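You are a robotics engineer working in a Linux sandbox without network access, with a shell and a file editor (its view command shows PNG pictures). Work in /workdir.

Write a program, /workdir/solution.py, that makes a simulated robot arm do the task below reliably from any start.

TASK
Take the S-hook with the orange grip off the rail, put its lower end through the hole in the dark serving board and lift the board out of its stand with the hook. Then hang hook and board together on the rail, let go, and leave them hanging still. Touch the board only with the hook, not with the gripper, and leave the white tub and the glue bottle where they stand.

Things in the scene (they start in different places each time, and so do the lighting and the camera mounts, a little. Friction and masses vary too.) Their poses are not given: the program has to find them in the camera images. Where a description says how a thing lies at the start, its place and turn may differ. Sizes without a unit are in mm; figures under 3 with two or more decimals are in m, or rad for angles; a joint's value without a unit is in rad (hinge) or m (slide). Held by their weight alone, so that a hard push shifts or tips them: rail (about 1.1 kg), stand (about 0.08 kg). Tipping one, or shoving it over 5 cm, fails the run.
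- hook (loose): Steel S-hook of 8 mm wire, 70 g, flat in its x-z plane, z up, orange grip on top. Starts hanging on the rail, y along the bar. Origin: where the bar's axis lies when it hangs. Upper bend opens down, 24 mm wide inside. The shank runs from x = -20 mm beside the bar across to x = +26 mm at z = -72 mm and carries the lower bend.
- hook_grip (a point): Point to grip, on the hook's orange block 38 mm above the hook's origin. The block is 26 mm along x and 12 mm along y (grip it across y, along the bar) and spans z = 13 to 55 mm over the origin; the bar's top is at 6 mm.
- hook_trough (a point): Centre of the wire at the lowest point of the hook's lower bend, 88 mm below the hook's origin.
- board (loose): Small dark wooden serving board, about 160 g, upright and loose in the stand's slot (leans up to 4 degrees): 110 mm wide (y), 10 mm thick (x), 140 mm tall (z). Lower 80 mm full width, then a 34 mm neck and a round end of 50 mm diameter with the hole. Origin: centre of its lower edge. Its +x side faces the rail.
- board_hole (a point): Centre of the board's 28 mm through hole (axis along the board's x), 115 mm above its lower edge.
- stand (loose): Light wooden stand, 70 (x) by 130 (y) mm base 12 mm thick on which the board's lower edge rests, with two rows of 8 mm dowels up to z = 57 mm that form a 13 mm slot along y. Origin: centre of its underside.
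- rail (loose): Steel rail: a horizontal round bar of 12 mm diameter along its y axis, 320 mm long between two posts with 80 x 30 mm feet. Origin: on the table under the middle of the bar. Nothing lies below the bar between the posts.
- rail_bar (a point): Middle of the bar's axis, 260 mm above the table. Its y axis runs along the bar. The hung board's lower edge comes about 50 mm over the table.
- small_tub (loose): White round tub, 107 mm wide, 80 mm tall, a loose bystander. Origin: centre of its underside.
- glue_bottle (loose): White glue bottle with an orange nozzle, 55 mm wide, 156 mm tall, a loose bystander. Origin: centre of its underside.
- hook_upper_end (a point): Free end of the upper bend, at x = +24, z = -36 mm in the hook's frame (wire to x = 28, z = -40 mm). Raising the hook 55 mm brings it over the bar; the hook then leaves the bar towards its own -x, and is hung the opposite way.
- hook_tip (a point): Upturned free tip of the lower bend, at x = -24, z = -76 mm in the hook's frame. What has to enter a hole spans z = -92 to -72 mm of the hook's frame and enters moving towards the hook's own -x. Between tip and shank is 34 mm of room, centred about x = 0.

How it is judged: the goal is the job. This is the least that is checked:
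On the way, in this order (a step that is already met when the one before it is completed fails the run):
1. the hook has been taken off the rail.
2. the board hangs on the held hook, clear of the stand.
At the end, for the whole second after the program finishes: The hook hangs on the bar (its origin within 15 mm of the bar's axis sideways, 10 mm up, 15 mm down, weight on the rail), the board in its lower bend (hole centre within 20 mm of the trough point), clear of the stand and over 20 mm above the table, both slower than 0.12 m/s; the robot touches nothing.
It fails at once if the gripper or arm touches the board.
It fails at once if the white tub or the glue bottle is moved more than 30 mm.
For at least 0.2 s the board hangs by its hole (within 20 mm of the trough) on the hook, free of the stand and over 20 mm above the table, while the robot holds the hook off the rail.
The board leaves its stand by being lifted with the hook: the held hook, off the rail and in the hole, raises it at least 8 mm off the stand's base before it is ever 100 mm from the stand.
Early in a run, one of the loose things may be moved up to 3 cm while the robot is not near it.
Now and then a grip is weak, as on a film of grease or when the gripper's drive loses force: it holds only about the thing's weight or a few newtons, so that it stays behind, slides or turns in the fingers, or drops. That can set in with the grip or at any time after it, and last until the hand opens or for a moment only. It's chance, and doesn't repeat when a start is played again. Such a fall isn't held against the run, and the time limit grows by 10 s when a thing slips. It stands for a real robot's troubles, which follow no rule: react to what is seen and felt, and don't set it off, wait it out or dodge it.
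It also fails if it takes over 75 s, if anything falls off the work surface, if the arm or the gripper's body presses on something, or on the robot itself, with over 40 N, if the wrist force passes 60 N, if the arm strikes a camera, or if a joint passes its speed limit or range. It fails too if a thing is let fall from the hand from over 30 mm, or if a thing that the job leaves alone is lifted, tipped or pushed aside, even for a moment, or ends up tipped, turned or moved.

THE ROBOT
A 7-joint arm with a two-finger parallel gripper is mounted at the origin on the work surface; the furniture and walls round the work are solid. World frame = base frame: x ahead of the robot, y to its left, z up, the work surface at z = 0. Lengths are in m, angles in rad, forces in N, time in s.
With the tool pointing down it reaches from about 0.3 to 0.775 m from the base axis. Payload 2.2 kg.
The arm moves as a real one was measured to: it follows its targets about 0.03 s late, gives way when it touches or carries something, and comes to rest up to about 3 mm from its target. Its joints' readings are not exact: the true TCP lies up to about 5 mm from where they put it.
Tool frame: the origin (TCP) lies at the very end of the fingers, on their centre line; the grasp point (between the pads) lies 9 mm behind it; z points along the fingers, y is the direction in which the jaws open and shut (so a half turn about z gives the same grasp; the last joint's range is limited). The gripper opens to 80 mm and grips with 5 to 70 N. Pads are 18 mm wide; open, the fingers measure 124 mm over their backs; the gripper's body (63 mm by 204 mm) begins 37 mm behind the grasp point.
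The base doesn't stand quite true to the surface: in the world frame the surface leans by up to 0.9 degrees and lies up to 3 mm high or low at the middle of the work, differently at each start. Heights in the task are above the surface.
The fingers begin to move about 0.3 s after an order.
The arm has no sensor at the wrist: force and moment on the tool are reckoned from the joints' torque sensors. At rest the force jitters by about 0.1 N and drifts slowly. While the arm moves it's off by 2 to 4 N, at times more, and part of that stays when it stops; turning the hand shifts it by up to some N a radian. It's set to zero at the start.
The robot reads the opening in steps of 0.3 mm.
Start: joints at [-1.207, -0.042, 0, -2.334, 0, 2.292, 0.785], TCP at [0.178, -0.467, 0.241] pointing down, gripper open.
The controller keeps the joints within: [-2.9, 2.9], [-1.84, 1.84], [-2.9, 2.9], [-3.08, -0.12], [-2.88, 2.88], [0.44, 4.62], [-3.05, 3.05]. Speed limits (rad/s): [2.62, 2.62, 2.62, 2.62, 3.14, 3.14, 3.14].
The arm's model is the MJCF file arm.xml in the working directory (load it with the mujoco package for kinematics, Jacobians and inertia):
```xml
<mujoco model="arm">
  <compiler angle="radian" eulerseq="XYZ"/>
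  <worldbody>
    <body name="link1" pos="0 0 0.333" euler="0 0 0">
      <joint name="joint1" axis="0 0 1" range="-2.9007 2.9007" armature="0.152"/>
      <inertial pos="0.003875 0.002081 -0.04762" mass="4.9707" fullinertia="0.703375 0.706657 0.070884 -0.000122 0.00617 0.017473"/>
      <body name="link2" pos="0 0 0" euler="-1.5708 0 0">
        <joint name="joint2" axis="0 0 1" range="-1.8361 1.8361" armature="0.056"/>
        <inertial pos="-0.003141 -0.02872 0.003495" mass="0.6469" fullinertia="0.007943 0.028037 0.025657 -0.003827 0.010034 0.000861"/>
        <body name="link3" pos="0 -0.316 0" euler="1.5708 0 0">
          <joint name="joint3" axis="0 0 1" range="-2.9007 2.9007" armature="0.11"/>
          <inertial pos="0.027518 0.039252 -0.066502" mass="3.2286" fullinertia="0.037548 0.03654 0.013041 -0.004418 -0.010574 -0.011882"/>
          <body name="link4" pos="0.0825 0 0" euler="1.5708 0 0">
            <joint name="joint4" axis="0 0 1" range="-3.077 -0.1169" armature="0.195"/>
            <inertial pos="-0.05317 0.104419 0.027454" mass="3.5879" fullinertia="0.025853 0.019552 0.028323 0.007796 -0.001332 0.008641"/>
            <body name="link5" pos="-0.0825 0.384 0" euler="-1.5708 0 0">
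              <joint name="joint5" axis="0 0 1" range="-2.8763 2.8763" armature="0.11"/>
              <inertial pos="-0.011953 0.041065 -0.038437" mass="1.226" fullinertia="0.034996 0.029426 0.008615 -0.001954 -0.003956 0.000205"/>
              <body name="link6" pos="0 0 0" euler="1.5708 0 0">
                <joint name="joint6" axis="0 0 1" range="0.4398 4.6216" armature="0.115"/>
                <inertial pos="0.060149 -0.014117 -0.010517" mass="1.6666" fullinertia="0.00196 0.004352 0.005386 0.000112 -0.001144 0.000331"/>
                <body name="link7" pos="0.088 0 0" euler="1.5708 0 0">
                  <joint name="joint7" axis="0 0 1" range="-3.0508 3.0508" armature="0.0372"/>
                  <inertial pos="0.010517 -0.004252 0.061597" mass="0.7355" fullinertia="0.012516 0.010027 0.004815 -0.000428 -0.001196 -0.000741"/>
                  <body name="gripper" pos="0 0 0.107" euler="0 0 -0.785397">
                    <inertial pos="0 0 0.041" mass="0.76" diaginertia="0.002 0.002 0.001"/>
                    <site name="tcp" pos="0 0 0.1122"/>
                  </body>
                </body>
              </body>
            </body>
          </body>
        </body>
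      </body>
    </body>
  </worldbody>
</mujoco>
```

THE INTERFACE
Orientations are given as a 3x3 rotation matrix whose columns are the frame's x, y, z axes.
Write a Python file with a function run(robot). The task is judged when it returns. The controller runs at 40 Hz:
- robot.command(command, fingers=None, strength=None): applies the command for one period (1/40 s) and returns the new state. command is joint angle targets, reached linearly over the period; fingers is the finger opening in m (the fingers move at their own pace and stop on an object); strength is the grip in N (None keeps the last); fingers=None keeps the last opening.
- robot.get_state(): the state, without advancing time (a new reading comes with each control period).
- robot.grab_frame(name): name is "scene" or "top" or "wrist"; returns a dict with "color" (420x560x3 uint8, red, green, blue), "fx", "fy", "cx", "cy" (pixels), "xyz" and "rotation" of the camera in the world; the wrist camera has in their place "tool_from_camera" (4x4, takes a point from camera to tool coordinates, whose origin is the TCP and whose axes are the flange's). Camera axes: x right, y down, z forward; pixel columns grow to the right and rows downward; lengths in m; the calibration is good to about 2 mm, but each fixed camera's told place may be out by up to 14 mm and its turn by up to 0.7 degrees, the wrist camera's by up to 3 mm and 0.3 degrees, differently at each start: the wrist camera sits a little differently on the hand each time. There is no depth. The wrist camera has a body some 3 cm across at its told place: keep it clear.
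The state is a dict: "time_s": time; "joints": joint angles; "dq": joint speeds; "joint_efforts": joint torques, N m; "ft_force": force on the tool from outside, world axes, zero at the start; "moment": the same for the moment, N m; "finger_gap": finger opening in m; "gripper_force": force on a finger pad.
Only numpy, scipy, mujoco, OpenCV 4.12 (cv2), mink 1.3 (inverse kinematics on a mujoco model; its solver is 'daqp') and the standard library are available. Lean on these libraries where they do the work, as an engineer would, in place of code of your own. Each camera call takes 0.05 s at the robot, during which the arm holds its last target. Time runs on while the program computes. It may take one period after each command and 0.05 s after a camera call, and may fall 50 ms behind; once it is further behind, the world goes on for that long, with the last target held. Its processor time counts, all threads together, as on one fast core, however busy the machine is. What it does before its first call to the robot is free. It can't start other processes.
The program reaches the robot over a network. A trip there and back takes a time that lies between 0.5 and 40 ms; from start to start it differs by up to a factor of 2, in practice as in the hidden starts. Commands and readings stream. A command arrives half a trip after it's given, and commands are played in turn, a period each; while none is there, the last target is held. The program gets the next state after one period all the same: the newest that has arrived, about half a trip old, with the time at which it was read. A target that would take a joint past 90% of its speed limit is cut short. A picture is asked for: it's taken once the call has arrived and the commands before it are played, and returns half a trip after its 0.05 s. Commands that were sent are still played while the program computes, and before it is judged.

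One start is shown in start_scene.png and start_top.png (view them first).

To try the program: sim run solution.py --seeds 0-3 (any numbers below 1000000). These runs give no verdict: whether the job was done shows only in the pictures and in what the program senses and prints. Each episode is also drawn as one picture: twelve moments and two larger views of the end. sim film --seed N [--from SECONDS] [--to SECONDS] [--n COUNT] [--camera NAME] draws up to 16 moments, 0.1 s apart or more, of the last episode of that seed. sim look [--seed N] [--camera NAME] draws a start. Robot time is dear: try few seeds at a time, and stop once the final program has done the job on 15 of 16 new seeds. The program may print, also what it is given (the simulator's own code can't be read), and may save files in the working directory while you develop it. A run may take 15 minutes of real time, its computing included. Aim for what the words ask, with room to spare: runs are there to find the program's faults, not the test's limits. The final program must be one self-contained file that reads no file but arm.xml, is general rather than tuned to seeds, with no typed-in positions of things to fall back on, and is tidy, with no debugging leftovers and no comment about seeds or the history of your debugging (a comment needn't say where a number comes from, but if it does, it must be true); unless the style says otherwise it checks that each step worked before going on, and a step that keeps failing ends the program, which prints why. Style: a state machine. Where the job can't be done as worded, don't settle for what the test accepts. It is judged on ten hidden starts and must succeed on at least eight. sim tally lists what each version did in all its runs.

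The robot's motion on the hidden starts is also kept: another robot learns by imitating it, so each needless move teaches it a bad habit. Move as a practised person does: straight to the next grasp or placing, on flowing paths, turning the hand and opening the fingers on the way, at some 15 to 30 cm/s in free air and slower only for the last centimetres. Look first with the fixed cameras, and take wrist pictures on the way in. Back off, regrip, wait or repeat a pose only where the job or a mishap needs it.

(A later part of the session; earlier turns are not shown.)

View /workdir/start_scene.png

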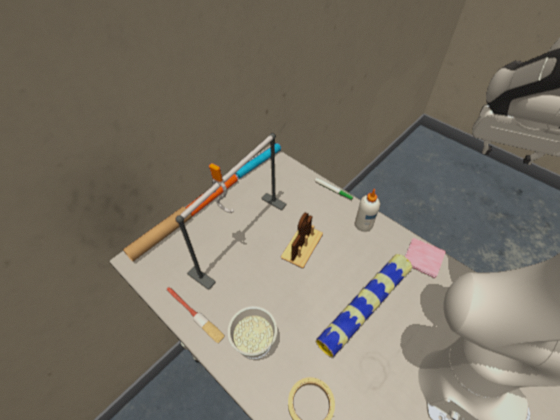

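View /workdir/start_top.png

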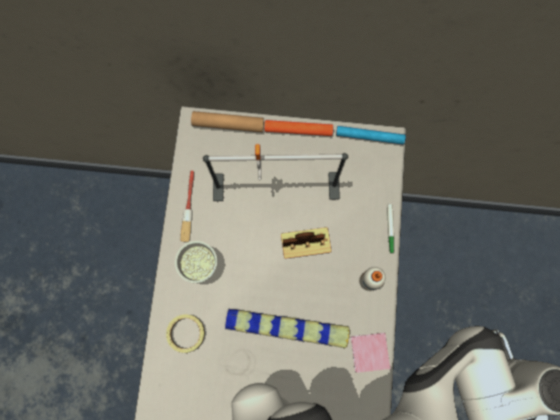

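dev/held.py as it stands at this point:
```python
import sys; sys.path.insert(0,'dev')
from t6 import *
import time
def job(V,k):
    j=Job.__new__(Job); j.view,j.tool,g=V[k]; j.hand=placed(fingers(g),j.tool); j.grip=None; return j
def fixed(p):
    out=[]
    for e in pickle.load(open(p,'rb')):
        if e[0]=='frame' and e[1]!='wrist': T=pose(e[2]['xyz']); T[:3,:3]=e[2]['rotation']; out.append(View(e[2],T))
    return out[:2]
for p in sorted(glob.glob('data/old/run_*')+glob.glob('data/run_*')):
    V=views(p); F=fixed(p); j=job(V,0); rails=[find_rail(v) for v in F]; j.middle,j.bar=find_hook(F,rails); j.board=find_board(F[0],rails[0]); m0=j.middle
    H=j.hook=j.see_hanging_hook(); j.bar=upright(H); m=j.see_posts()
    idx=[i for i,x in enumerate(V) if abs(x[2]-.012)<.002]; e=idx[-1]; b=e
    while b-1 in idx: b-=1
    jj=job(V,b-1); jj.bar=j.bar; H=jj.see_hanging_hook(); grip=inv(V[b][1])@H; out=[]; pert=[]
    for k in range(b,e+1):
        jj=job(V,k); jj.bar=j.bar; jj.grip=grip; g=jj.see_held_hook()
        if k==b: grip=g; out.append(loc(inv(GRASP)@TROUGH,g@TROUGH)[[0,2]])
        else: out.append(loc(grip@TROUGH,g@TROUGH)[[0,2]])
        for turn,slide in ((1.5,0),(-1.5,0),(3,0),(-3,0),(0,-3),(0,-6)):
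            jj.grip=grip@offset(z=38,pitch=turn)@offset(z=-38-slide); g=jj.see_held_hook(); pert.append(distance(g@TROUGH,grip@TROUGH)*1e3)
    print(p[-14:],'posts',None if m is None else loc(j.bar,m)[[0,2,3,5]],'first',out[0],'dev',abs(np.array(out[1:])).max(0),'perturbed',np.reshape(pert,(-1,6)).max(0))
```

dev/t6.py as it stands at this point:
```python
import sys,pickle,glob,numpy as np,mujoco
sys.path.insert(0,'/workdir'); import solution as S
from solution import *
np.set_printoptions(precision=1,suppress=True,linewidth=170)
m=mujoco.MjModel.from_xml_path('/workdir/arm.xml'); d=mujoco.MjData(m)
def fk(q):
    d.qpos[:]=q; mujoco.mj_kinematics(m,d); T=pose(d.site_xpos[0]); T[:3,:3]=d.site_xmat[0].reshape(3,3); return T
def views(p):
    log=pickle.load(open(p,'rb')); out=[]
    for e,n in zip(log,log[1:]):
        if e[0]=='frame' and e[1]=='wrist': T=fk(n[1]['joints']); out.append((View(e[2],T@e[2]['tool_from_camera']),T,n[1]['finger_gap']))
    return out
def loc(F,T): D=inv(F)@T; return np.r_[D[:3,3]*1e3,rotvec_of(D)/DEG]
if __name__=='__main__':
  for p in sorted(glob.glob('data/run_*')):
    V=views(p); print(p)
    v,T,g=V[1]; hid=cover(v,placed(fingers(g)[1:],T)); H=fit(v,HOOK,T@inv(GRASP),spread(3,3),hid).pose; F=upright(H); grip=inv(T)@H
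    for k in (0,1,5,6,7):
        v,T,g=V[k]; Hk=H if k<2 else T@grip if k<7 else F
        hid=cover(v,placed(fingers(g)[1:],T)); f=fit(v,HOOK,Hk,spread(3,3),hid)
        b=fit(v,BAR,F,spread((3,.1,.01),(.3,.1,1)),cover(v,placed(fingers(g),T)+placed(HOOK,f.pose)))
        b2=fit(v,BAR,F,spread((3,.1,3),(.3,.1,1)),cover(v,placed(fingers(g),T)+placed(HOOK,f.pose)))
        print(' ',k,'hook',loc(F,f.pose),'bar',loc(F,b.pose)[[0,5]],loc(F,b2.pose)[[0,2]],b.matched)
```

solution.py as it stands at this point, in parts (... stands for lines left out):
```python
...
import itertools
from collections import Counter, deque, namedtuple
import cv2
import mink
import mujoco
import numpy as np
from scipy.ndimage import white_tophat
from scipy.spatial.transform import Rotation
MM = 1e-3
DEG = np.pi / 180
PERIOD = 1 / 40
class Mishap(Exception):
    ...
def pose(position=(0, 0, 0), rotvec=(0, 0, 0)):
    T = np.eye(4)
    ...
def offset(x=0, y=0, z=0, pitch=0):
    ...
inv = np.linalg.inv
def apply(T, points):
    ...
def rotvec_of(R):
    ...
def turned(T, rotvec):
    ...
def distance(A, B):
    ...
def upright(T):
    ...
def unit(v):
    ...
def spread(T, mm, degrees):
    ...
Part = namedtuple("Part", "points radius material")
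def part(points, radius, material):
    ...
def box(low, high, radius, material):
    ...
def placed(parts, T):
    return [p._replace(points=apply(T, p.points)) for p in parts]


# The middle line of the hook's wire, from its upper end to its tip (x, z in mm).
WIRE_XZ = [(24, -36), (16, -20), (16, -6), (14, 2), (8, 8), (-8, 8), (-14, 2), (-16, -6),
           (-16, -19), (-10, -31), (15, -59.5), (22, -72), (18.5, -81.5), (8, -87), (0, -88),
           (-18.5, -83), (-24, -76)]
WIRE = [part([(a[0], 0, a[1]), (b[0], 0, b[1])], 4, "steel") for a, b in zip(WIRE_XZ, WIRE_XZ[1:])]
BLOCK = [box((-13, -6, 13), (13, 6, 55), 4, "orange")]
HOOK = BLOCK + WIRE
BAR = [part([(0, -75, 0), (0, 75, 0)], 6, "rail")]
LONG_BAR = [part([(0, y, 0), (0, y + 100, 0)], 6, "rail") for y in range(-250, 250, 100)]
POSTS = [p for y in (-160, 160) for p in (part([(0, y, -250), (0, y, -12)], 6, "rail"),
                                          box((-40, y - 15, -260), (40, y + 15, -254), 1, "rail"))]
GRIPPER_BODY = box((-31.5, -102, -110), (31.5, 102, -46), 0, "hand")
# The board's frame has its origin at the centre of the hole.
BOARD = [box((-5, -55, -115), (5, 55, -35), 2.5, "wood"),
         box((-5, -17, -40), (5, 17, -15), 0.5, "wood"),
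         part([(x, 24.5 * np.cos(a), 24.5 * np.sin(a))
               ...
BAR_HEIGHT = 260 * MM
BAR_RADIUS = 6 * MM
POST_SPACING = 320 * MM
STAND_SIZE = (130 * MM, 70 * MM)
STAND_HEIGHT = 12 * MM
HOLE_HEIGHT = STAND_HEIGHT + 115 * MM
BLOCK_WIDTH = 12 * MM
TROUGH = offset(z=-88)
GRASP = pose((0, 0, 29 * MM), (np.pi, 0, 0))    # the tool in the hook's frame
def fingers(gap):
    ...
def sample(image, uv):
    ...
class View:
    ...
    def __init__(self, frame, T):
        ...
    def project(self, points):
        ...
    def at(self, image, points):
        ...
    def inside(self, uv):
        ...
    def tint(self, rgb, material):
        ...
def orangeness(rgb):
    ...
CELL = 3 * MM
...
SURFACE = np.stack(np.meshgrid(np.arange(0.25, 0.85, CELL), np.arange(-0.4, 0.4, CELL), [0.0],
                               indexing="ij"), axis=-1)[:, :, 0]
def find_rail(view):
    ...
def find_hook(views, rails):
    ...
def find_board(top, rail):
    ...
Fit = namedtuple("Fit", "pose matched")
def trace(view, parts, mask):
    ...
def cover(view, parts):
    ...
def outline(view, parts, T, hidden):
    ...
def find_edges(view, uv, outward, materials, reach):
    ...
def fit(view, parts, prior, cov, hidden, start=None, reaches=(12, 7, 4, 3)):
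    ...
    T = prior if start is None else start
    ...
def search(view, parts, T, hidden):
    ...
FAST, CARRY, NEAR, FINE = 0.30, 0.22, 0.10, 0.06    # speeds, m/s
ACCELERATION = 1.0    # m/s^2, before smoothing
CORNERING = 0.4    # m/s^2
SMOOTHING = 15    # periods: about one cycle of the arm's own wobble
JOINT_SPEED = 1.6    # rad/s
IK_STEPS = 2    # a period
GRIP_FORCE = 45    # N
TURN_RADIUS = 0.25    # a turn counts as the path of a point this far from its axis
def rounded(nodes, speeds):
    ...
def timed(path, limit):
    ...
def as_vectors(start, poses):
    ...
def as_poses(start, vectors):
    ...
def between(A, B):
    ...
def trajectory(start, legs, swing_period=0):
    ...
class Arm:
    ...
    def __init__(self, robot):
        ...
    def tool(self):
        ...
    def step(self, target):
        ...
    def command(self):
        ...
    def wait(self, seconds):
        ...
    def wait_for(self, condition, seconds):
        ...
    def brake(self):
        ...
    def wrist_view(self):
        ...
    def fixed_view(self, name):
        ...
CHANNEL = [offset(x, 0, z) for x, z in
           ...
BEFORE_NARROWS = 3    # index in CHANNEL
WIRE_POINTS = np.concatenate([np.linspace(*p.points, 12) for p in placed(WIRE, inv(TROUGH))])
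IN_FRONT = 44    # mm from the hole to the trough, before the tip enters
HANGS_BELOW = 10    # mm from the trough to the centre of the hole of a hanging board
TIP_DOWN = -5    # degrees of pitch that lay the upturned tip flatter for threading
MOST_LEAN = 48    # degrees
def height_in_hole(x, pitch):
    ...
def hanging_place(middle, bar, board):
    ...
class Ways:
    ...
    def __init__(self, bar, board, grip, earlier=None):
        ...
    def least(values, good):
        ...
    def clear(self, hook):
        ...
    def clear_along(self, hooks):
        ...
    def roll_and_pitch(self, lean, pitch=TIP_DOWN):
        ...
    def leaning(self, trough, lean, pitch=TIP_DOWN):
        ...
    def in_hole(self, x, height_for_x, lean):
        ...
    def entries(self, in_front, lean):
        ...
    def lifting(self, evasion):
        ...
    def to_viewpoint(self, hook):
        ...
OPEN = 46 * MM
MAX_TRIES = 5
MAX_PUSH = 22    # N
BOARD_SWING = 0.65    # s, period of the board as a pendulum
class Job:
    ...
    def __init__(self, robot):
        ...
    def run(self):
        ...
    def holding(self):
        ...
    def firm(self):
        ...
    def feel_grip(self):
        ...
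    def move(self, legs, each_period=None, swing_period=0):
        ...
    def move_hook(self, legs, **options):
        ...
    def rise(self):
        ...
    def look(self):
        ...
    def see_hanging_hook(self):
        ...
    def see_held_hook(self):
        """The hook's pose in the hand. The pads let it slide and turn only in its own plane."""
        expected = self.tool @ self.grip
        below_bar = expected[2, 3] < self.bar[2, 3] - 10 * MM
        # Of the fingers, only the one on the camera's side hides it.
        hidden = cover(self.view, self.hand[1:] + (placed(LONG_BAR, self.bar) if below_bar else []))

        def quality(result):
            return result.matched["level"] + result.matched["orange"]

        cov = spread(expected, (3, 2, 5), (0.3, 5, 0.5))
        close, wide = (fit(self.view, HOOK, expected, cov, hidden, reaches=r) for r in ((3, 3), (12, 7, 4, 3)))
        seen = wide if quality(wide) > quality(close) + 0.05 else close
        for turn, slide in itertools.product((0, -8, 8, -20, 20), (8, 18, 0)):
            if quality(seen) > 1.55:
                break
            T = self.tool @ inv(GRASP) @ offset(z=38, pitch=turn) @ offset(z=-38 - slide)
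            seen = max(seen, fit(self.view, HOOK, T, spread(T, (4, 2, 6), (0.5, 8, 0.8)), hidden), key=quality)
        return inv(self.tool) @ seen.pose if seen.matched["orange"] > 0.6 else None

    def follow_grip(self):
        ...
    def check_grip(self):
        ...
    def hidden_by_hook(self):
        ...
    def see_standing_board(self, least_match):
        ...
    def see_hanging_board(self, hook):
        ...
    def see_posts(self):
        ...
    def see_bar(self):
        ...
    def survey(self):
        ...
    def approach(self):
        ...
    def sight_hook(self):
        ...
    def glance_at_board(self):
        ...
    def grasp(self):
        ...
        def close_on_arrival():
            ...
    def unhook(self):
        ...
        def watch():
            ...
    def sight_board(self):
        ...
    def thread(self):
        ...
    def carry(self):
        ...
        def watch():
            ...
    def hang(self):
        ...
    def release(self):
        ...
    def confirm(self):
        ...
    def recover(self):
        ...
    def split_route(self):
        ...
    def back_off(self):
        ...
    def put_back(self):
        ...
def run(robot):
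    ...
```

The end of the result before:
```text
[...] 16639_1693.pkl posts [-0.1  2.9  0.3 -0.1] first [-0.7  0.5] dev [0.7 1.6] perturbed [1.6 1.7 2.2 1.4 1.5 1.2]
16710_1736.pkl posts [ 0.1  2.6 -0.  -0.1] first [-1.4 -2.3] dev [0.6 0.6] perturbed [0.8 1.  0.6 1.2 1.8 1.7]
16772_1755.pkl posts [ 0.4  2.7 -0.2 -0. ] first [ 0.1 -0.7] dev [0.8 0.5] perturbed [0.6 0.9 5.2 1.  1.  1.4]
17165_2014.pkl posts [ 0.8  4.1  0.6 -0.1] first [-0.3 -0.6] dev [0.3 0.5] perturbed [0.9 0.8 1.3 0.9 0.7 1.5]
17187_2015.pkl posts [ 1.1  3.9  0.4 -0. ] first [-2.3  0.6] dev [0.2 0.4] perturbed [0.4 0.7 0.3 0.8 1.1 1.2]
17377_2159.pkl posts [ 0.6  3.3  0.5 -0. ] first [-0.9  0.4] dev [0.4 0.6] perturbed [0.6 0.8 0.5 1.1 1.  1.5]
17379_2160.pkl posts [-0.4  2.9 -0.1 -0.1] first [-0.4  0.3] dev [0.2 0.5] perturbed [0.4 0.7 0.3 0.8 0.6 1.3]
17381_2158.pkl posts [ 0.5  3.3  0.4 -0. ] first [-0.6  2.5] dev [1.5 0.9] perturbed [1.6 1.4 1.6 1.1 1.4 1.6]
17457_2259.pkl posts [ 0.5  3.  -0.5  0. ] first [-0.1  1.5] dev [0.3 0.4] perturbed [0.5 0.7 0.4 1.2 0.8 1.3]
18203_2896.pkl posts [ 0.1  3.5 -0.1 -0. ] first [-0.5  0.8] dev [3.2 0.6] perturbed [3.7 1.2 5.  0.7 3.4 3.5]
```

```bash
cd /workdir && python - <<'E'
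s=open('solution.py').read()
def rep(a,b,n=1):
    global s
    assert s.count(a)==n,(a,s.count(a)); s=s.replace(a,b)
rep('''        cov = spread(expected, (3, 2, 5), (0.3, 5, 0.5))
''','''        # A small turn shows only at the far end of the shank.
        turn_shows = not self.view.at(hidden, apply(expected, SHANK_END)).any()
        cov = spread(expected, (3, 2, 5), (0.3, 5 if turn_shows else 0.1, 0.5))
''')
rep('''HOOK = BLOCK + WIRE
''','''HOOK = BLOCK + WIRE
SHANK_END = np.array([(22, 0, -72), (26, 0, -72)]) * MM
''')
rep('(40, y + 15, -254)','(40, y + 15, -251)')
open('solution.py','w').write(s)
E
python dev/held.py
```

```text
16004_1387.pkl posts [ 0.2  0.7  0.  -0. ] first [-1.  -0.7] dev [0.7 0.6] perturbed [1.2 0.8 1.2 0.8 1.1 1. ]
16115_1472.pkl posts [0.6 0.8 0.3 0. ] first [-1.4 -1. ] dev [0.9 0.5] perturbed [1.3 1.  1.4 1.  1.1 0.9]
16118_1475.pkl posts [ 0.6  1.2  0.1 -0.1] first [-2.2  0.1] dev [1.2 0.3] perturbed [1.2 1.3 1.2 1.5 1.5 1.9]
16118_1478.pkl posts [ 0.2  0.3  0.4 -0. ] first [0.1 2. ] dev [0.4 1. ] perturbed [1.2 0.9 1.9 0.8 1.2 0.4]
16121_1470.pkl posts [0.  0.5 0.1 0.1] first [-0.6 -0.9] dev [0.3 0.4] perturbed [0.6 0.7 0.7 1.  0.9 1.2]
16165_1505.pkl posts [ 0.1  0.8 -0.  -0.1] first [-0.6  0.6] dev [0.5 0.8] perturbed [1.4 0.7 1.5 1.  1.  0.7]
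16171_1508.pkl posts [ 0.3  1.1 -0.1 -0. ] first [-1.2 -1.1] dev [0.4 0.3] perturbed [0.6 0.6 0.7 0.8 1.  1.3]
16585_1642.pkl posts [ 0.1  1.9  0.6 -0. ] first [-1.   0.3] dev [0.6 0.7] perturbed [1.1 0.8 1.2 0.7 1.6 0.6]
16587_1643.pkl posts [ 0.2  1.8 -0.1 -0.1] first [-0.7 -0.2] dev [0.4 0.2] perturbed [0.8 0.4 0.7 0.6 0.8 1.3]
16639_1693.pkl posts [ 0.2  1.2  0.1 -0.1] first [-0.7  0.5] dev [0.7 1.6] perturbed [1.6 1.7 2.2 1.4 1.5 1.2]
16710_1736.pkl posts [ 0.3  0.8  0.1 -0.1] first [-1.4 -2.3] dev [0.6 0.6] perturbed [0.8 1.  0.6 1.2 1.8 1.7]
16772_1755.pkl posts [ 0.4  0.7 -0.3 -0. ] first [ 0.1 -0.7] dev [0.8 0.5] perturbed [0.6 0.9 5.2 1.  1.  1.4]
17165_2014.pkl posts [ 0.9  2.2  0.4 -0. ] first [-0.3 -0.6] dev [0.3 0.5] perturbed [0.9 0.8 1.3 0.9 0.7 1.5]
17187_2015.pkl posts [ 1.1  1.9  0.4 -0. ] first [-2.3  0.6] dev [0.2 0.4] perturbed [0.4 0.7 0.3 0.8 1.1 1.2]
17377_2159.pkl posts [ 0.7  1.1  0.4 -0. ] first [-0.9  0.4] dev [0.4 0.6] perturbed [0.6 0.8 0.5 1.1 1.  1.5]
17379_2160.pkl posts [-0.3  2.7 -0.  -0.1] first [-0.4  0.3] dev [0.2 0.5] perturbed [0.4 0.7 0.3 0.8 0.6 1.3]
17381_2158.pkl posts [ 0.6  1.1  0.5 -0. ] first [-0.6  2.5] dev [1.5 0.9] perturbed [1.6 1.4 1.6 1.1 1.4 1.6]
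17457_2259.pkl posts [ 0.6  1.5 -0.4 -0. ] first [-0.1  1.5] dev [0.3 0.4] perturbed [0.5 0.7 0.4 1.2 0.8 1.3]
18203_2896.pkl posts [ 0.3  1.5 -0.  -0. ] first [-0.5  0.8] dev [3.2 0.6] perturbed [3.7 1.2 5.  0.7 3.4 3.5]
```

```bash
cd /workdir && cat > /tmp/d.py <<'E'
import sys; sys.path.insert(0,'dev')
from t6 import *
V=views('data/run_18203_2896.pkl')
def job(V,k):
    j=Job.__new__(Job); j.view,j.tool,g=V[k]; j.hand=placed(fingers(g),j.tool); j.grip=None; return j
j=job(V,1); j.bar=upright(j.tool@inv(GRASP)); j.grip=inv(GRASP); grip=j.see_held_hook(); bar=upright(j.tool@grip)
f0=S.fit
def fit(*a,**k):
    f=f0(*a,**k); print('   ',loc(j.tool@grip@TROUGH,f.pose@TROUGH),{str(k):round(float(v),2) for k,v in f.matched.items()},np.sqrt(a[3][4,4])/DEG); return f
S.fit=fit
for k in range(2,8):
    j=job(V,k); j.bar=bar; j.grip=grip; print(k,loc(bar,j.tool@grip)); j.see_held_hook()
E
python /tmp/d.py
```

```text
2 [-9.9  0.4 35.5  0.1  0.  -0. ]
    [-0.1 -0.1  0.1 -0.   0.1 -0. ] {'orange': 0.97, 'steel': 0.42, 'level': 0.87} 4.976223652563841
    [-0.1 -0.1  0.  -0.   0.1 -0. ] {'orange': 0.97, 'steel': 0.39, 'level': 0.87} 4.976223652563841
3 [-32.  -23.4  -8.   -2.9 -20.7  31.1]
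    [-0.   0.1 -0.3 -0.  -0.1  0. ] {'orange': 1.0, 'steel': 0.45, 'level': 0.53} 4.505839688568053
    [-3.5  0.3  0.1  0.1  1.8  0. ] {'orange': 1.0, 'steel': 0.48, 'level': 0.6} 4.505839688568053
4 [-49.9  18.1   1.4  -1.5 -18.7  30.9]
    [-0.5  0.  -0.1 -0.   0.3 -0. ] {'orange': 0.97, 'steel': 0.34, 'level': 0.53} 4.519150960884647
    [-0.6  0.  -0.  -0.   0.3 -0. ] {'orange': 0.97, 'steel': 0.34, 'level': 0.53} 4.519150960884647
    [-0.8  0.2 -1.  -0.   0.1  0.1] {'orange': 1.0, 'steel': 0.33, 'level': 0.53} 7.219564301264386
    [ -0.8   0.3 -11.1  -0.2  -0.6   0.2] {'orange': 0.48, 'steel': 0.32, 'level': 0.07} 7.219564301264386
    [-0.4  0.   0.3  0.   0.3  0.1] {'orange': 0.97, 'steel': 0.33, 'level': 0.53} 7.219564301264386
    [ 0.2 -0.  -0.5 -0.1 -0.3 -0.1] {'orange': 1.0, 'steel': 0.34, 'level': 0.57} 7.219756025359504
5 [-49.  -46.1 -27.2   0.8  -7.   30.3]
    [-0.   0.   0.2 -0.   0.1 -0. ] {'orange': 0.97, 'steel': 0.56, 'level': 0.88} 4.545177938844044
    [-0.   0.   0.2 -0.   0.1 -0. ] {'orange': 0.97, 'steel': 0.57, 'level': 0.93} 4.545177938844044
6 [ -43.  -154.9   57.2    0.1    0.3    0.4]
    [-0.  -0.1  0.2 -0.   0.1 -0.1] {'orange': 0.97, 'steel': 0.47, 'level': 0.93} 4.979524685104974
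    [-0.  -0.1  0.2 -0.   0.1 -0.1] {'orange': 0.97, 'steel': 0.48, 'level': 0.93} 4.979524685104974
7 [   1.2 -156.     2.2    0.1    0.2    0.1]
    [-0.  -0.1  0.1 -0.1  0.1 -0. ] {'orange': 1.0, 'steel': 0.43, 'level': 0.93} 4.976988375505056
    [-0.  -0.1  0.1 -0.1  0.1 -0. ] {'orange': 1.0, 'steel': 0.43, 'level': 0.93} 4.976988375505056
```

```bash
cd /workdir && python - <<'E'
s=open('solution.py').read()
a=s.index('        below_bar = expected'); b=s.index('        close, wide =')
s=s[:a]+'''        hidden = cover(self.view, self.hand[1:])    # only the finger on the camera's side hides it
        # A small turn shows only at the far end of the shank, unless the bar crosses the picture there.
        bar = cover(self.view, placed(LONG_BAR, self.bar))
        crossed = self.view.at(bar, apply(expected, SHANK_END)).any()
        if crossed:
            hidden |= bar

        def quality(result):
            return result.matched["level"] + result.matched["orange"]

        cov = spread(expected, (3, 2, 5), (0.3, 0.1 if crossed else 5, 0.5))
'''+s[b:]
open('solution.py','w').write(s)
E
python /tmp/d.py; python dev/held.py | cut -c1-15,44-; sim run dev/rec.py --seeds 35
```

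```text
2 [-9.9  0.4 35.5  0.1  0.  -0. ]
    [-0.1 -0.1  0.1 -0.   0.1 -0. ] {'orange': 0.97, 'steel': 0.42, 'level': 0.87} 4.976223652563841
    [-0.1 -0.1  0.  -0.   0.1 -0. ] {'orange': 0.97, 'steel': 0.39, 'level': 0.87} 4.976223652563841
3 [-32.  -23.4  -8.   -2.9 -20.7  31.1]
    [-0.2  0.1 -0.3 -0.   0.  -0. ] {'orange': 1.0, 'steel': 0.76, 'level': 1.0} 0.15847672004954008
    [-0.2  0.1 -0.3 -0.   0.  -0. ] {'orange': 1.0, 'steel': 0.76, 'level': 1.0} 0.15847672004954008
4 [-49.9  18.1   1.4  -1.5 -18.7  30.9]
    [-0.5  0.  -0.1 -0.   0.3 -0. ] {'orange': 0.97, 'steel': 0.34, 'level': 0.53} 4.519150960884647
    [-0.6  0.  -0.  -0.   0.3 -0. ] {'orange': 0.97, 'steel': 0.34, 'level': 0.53} 4.519150960884647
    [-0.8  0.2 -1.  -0.   0.1  0.1] {'orange': 1.0, 'steel': 0.33, 'level': 0.53} 7.219564301264386
    [ -0.8   0.3 -11.1  -0.2  -0.6   0.2] {'orange': 0.48, 'steel': 0.32, 'level': 0.07} 7.219564301264386
    [-0.4  0.   0.3  0.   0.3  0.1] {'orange': 0.97, 'steel': 0.33, 'level': 0.53} 7.219564301264386
    [ 0.2 -0.  -0.5 -0.1 -0.3 -0.1] {'orange': 1.0, 'steel': 0.34, 'level': 0.57} 7.219756025359504
5 [-49.  -46.1 -27.2   0.8  -7.   30.3]
    [-0.   0.   0.2 -0.   0.1 -0. ] {'orange': 0.97, 'steel': 0.56, 'level': 0.88} 4.545177938844044
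    [-0.   0.   0.2 -0.   0.1 -0. ] {'orange': 0.97, 'steel': 0.57, 'level': 0.93} 4.545177938844044
6 [ -43.  -154.9   57.2    0.1    0.3    0.4]
    [-0.  -0.1  0.2 -0.   0.1 -0.1] {'orange': 0.97, 'steel': 0.47, 'level': 0.93} 4.979524685104974
    [-0.  -0.1  0.2 -0.   0.1 -0.1] {'orange': 0.97, 'steel': 0.48, 'level': 0.93} 4.979524685104974
7 [   1.2 -156.     2.2    0.1    0.2    0.1]
    [-0.  -0.1  0.1 -0.1  0.1 -0. ] {'orange': 1.0, 'steel': 0.43, 'level': 0.93} 4.976988375505056
    [-0.  -0.1  0.1 -0.1  0.1 -0. ] {'orange': 1.0, 'steel': 0.43, 'level': 0.93} 4.976988375505056
16004_1387.pkl first [-1.  -0.7] dev [0.7 0.6] perturbed [1.2 0.8 1.2 0.8 1.1 1. ]
16115_1472.pkl t [-1.4 -1. ] dev [0.9 0.5] perturbed [1.3 1.  1.4 1.  1.1 0.9]
16118_1475.pkl first [-2.2  0.1] dev [1.2 0.3] perturbed [1.2 1.3 1.2 1.5 1.5 1.9]
16118_1478.pkl first [0.1 2. ] dev [0.4 1. ] perturbed [1.2 0.9 1.9 0.8 1.2 0.4]
16121_1470.pkl t [-0.6 -0.9] dev [0.3 0.4] perturbed [0.6 0.7 0.7 1.  0.9 1.2]
16165_1505.pkl first [-0.6  0.6] dev [0.5 0.8] perturbed [1.4 0.7 1.5 1.  1.  0.7]
16171_1508.pkl first [-1.2 -1.1] dev [0.4 0.3] perturbed [0.6 0.6 0.7 0.8 1.  1.3]
16585_1642.pkl first [-1.   0.3] dev [0.6 0.7] perturbed [1.1 0.8 1.2 0.7 1.6 0.6]
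16587_1643.pkl first [-0.7 -0.2] dev [0.4 0.2] perturbed [0.8 0.4 0.7 0.6 0.8 1.3]
16639_1693.pkl first [-0.7  0.5] dev [0.7 1.6] perturbed [1.6 1.7 2.2 1.4 1.5 1.2]
16710_1736.pkl first [-1.4 -2.3] dev [0.6 0.6] perturbed [0.8 1.  0.6 1.2 1.8 1.7]
16772_1755.pkl first [ 0.1 -0.7] dev [0.8 0.5] perturbed [2.7 2.6 5.2 5.4 1.  1.4]
17165_2014.pkl first [-0.3 -0.6] dev [0.3 0.5] perturbed [0.9 0.8 1.3 0.9 0.7 1.5]
17187_2015.pkl first [-2.3  0.6] dev [0.2 0.4] perturbed [0.4 0.7 0.3 0.8 1.1 1.2]
17377_2159.pkl first [-0.9  0.4] dev [0.4 0.6] perturbed [0.6 0.8 0.5 1.1 1.  1.5]
17379_2160.pkl first [-0.4  0.3] dev [0.2 0.5] perturbed [0.4 0.7 0.3 0.8 0.6 1.3]
17381_2158.pkl first [-0.6  2.5] dev [1.5 0.9] perturbed [1.6 1.4 1.6 1.1 1.4 1.6]
17457_2259.pkl first [-0.1  1.5] dev [0.3 0.4] perturbed [0.5 0.7 0.4 1.2 0.8 1.3]
18203_2896.pkl first [-0.5  0.8] dev [0.2 0.6] perturbed [2.6 2.6 5.6 1.2 1.3 1.3]
seed 35: ran (11.6 s, 0.24 s of it while the program computed)
  peaks (forces smoothed over 0.04 s; joint_speed as a share of its limit): {'wrist_N': 1.42, 'joint_speed': 0.6}
  printed:
    0.00 survey
    0.00 approach
    3.00 sight_hook
       3.06 see_hanging_hook [ 8.   6.1 -3.5] [0.3 1.7 0.3] {'level': 0.8, 'orange': 0.98, 'rail': 0.73, 'steel': 0.78} 2 0.032
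       3.06 see_posts [ 8.   4.3 -2.6] [ 0.4 -0.6  0.2] {'level': 1.0, 'rail': 0.91} 1 0.024
       3.06 see_standing_board [ 6.4 -2.7 -2.2] [ 0.6  0.5 -0.2] {'level': 0.87, 'wood': 0.89} 1 0.020
    3.06 grasp
       4.71 see_held_hook [-1.1 -0.6  0.3] [ 0.1 -0.6  0.3] {'level': 1.0, 'orange': 1.0, 'steel': 0.69} 2 0.030
       4.71 see_bar [ 0.1  0.  -0. ] [0. 0. 0.] {'level': 0.79, 'rail': 0.77} 1 0.008
       4.71 see_standing_board [-0.6 -0.4 -0.5] [-0.  -0.1 -0. ] {'level': 0.88, 'wood': 0.89} 1 0.020
    4.71 unhook
       5.67 see_held_hook [ 0.  -0.   0.1] [-0.   0.   0.2] {'level': 0.93, 'orange': 1.0, 'steel': 0.52} 2 0.054
    8.49 sight_board
       8.54 see_held_hook [-0.1 -0.2  0.3] [0.  0.3 0. ] {'level': 1.0, 'orange': 1.0, 'steel': 0.8} 2 0.039
       8.54 see_standing_board [2.5 1.3 2.4] [-0.4 -0.7 -0.2] {'level': 0.86, 'wood': 0.87} 1 0.028
    8.54 thread
    10.3 s, thread: the arm cannot reach that pose
    Stopped, the job is not done: the arm cannot reach that pose
    /workdir/data/run_18506_3109.pkl
seed 35 drawn, picture: /workdir/pics/film_51_35.png
1 run
```

View /workdir/pics/film_51_35.png

```bash
cd /workdir && python - <<'E'
import pickle,numpy as np
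np.set_printoptions(precision=2,suppress=True,linewidth=170)
log=pickle.load(open('data/run_18506_3109.pkl','rb'))
c=[e for e in log if e[0]=='cmd' and e[3]['time_s']>6.3]
for e in c[::4]: print(round(e[3]['time_s'],2),e[1])
E
```

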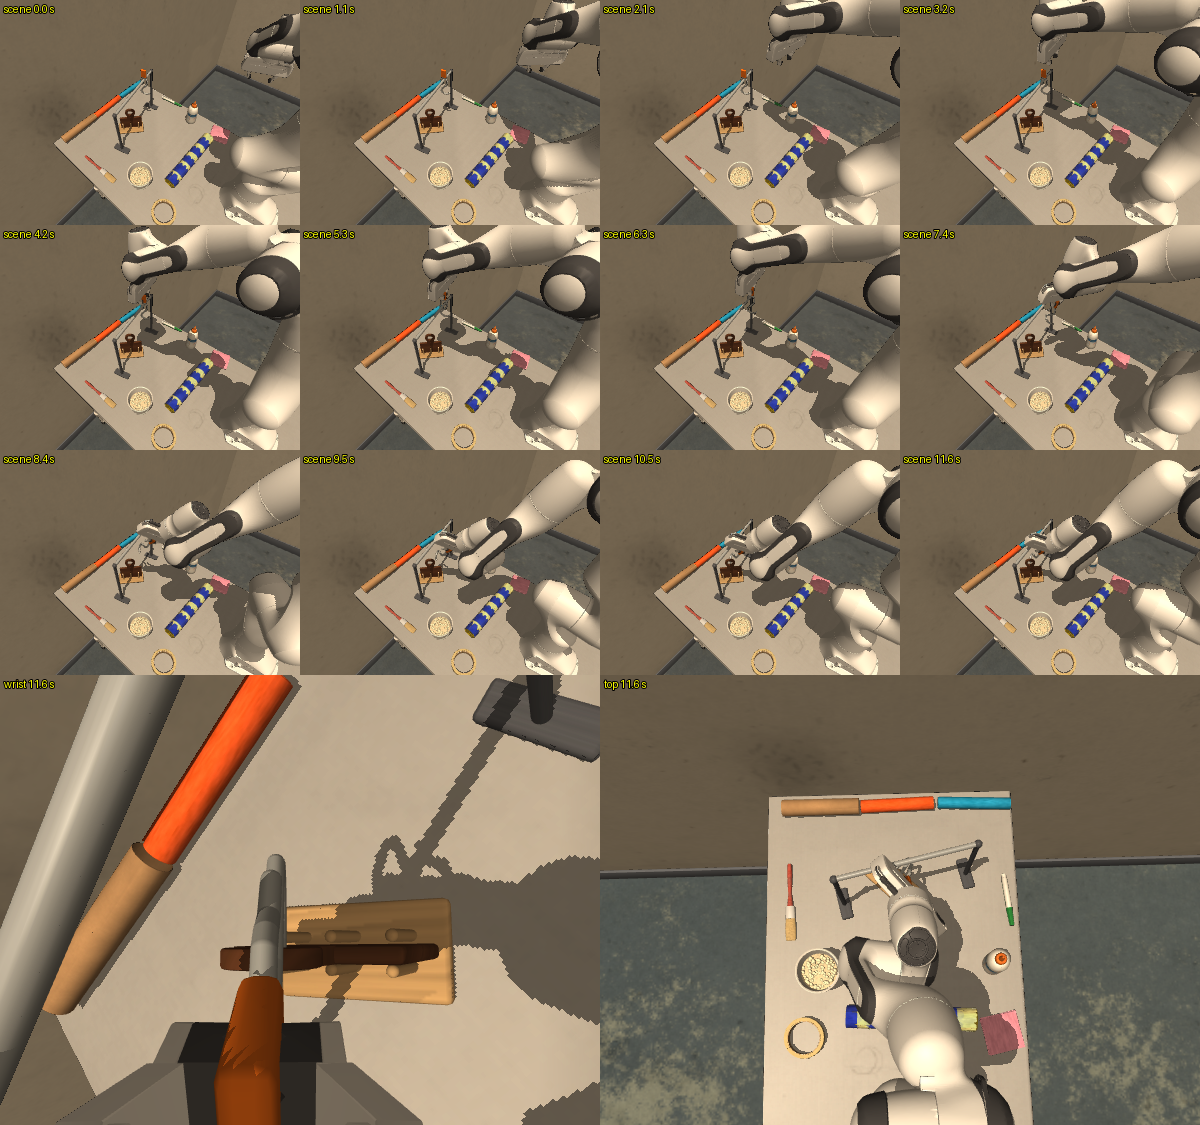

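```text
6.32 [-0.2   0.03  0.   -1.97 -0.01  1.99  0.37]
6.42 [-0.2   0.01  0.   -1.99 -0.    2.    0.37]
6.52 [-0.2   0.    0.   -2.01  0.01  2.01  0.38]
6.62 [-0.21 -0.01  0.   -2.03  0.02  2.03  0.39]
6.72 [-0.21 -0.02  0.   -2.06  0.04  2.07  0.42]
6.82 [-0.2  -0.05 -0.01 -2.1   0.07  2.11  0.45]
6.92 [-0.18 -0.08 -0.03 -2.15  0.1   2.17  0.48]
7.02 [-0.15 -0.1  -0.07 -2.21  0.13  2.23  0.52]
7.12 [-0.1  -0.13 -0.11 -2.27  0.16  2.3   0.57]
7.22 [-0.04 -0.16 -0.17 -2.32  0.19  2.37  0.62]
7.32 [ 0.03 -0.18 -0.24 -2.38  0.21  2.44  0.67]
7.42 [ 0.11 -0.21 -0.31 -2.43  0.22  2.52  0.73]
7.52 [ 0.2  -0.23 -0.39 -2.48  0.22  2.6   0.8 ]
7.62 [ 0.27 -0.25 -0.46 -2.52  0.22  2.69  0.87]
7.72 [ 0.33 -0.26 -0.5  -2.57  0.23  2.77  0.93]
7.82 [ 0.4  -0.27 -0.55 -2.6   0.23  2.87  1.  ]
7.92 [ 0.47 -0.27 -0.61 -2.64  0.22  2.96  1.09]
8.02 [ 0.56 -0.27 -0.71 -2.68  0.15  3.06  1.21]
8.12 [ 0.61 -0.27 -0.76 -2.7   0.08  3.14  1.33]
8.22 [ 0.63 -0.26 -0.78 -2.72  0.06  3.19  1.39]
8.32 [ 0.64 -0.25 -0.78 -2.72  0.05  3.22  1.43]
8.42 [ 0.65 -0.24 -0.79 -2.73  0.05  3.23  1.44]
8.65 [ 0.65 -0.24 -0.79 -2.73  0.05  3.23  1.44]
8.75 [ 0.66 -0.24 -0.8  -2.73  0.05  3.24  1.44]
8.85 [ 0.71 -0.24 -0.85 -2.73  0.04  3.26  1.45]
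8.95 [ 0.79 -0.23 -0.94 -2.74  0.03  3.29  1.45]
9.05 [ 0.91 -0.21 -1.06 -2.74  0.02  3.33  1.46]
9.15 [ 1.06 -0.21 -1.21 -2.75  0.01  3.37  1.46]
9.25 [ 1.21 -0.2  -1.36 -2.75  0.02  3.41  1.45]
9.35 [ 1.37 -0.2  -1.5  -2.74  0.06  3.43  1.43]
9.45 [ 1.5  -0.2  -1.61 -2.72  0.1   3.45  1.41]
9.55 [ 1.6  -0.19 -1.69 -2.71  0.13  3.45  1.4 ]
9.65 [ 1.69 -0.19 -1.75 -2.69  0.16  3.45  1.39]
9.75 [ 1.77 -0.18 -1.81 -2.68  0.19  3.44  1.39]
9.85 [ 1.82 -0.16 -1.85 -2.66  0.2   3.42  1.4 ]
9.95 [ 1.82 -0.14 -1.84 -2.66  0.18  3.39  1.43]
10.05 [ 1.78 -0.11 -1.79 -2.66  0.14  3.36  1.47]
10.15 [ 1.71 -0.1  -1.73 -2.66  0.11  3.34  1.51]
10.25 [ 1.71 -0.1  -1.73 -2.66  0.11  3.34  1.51]
```

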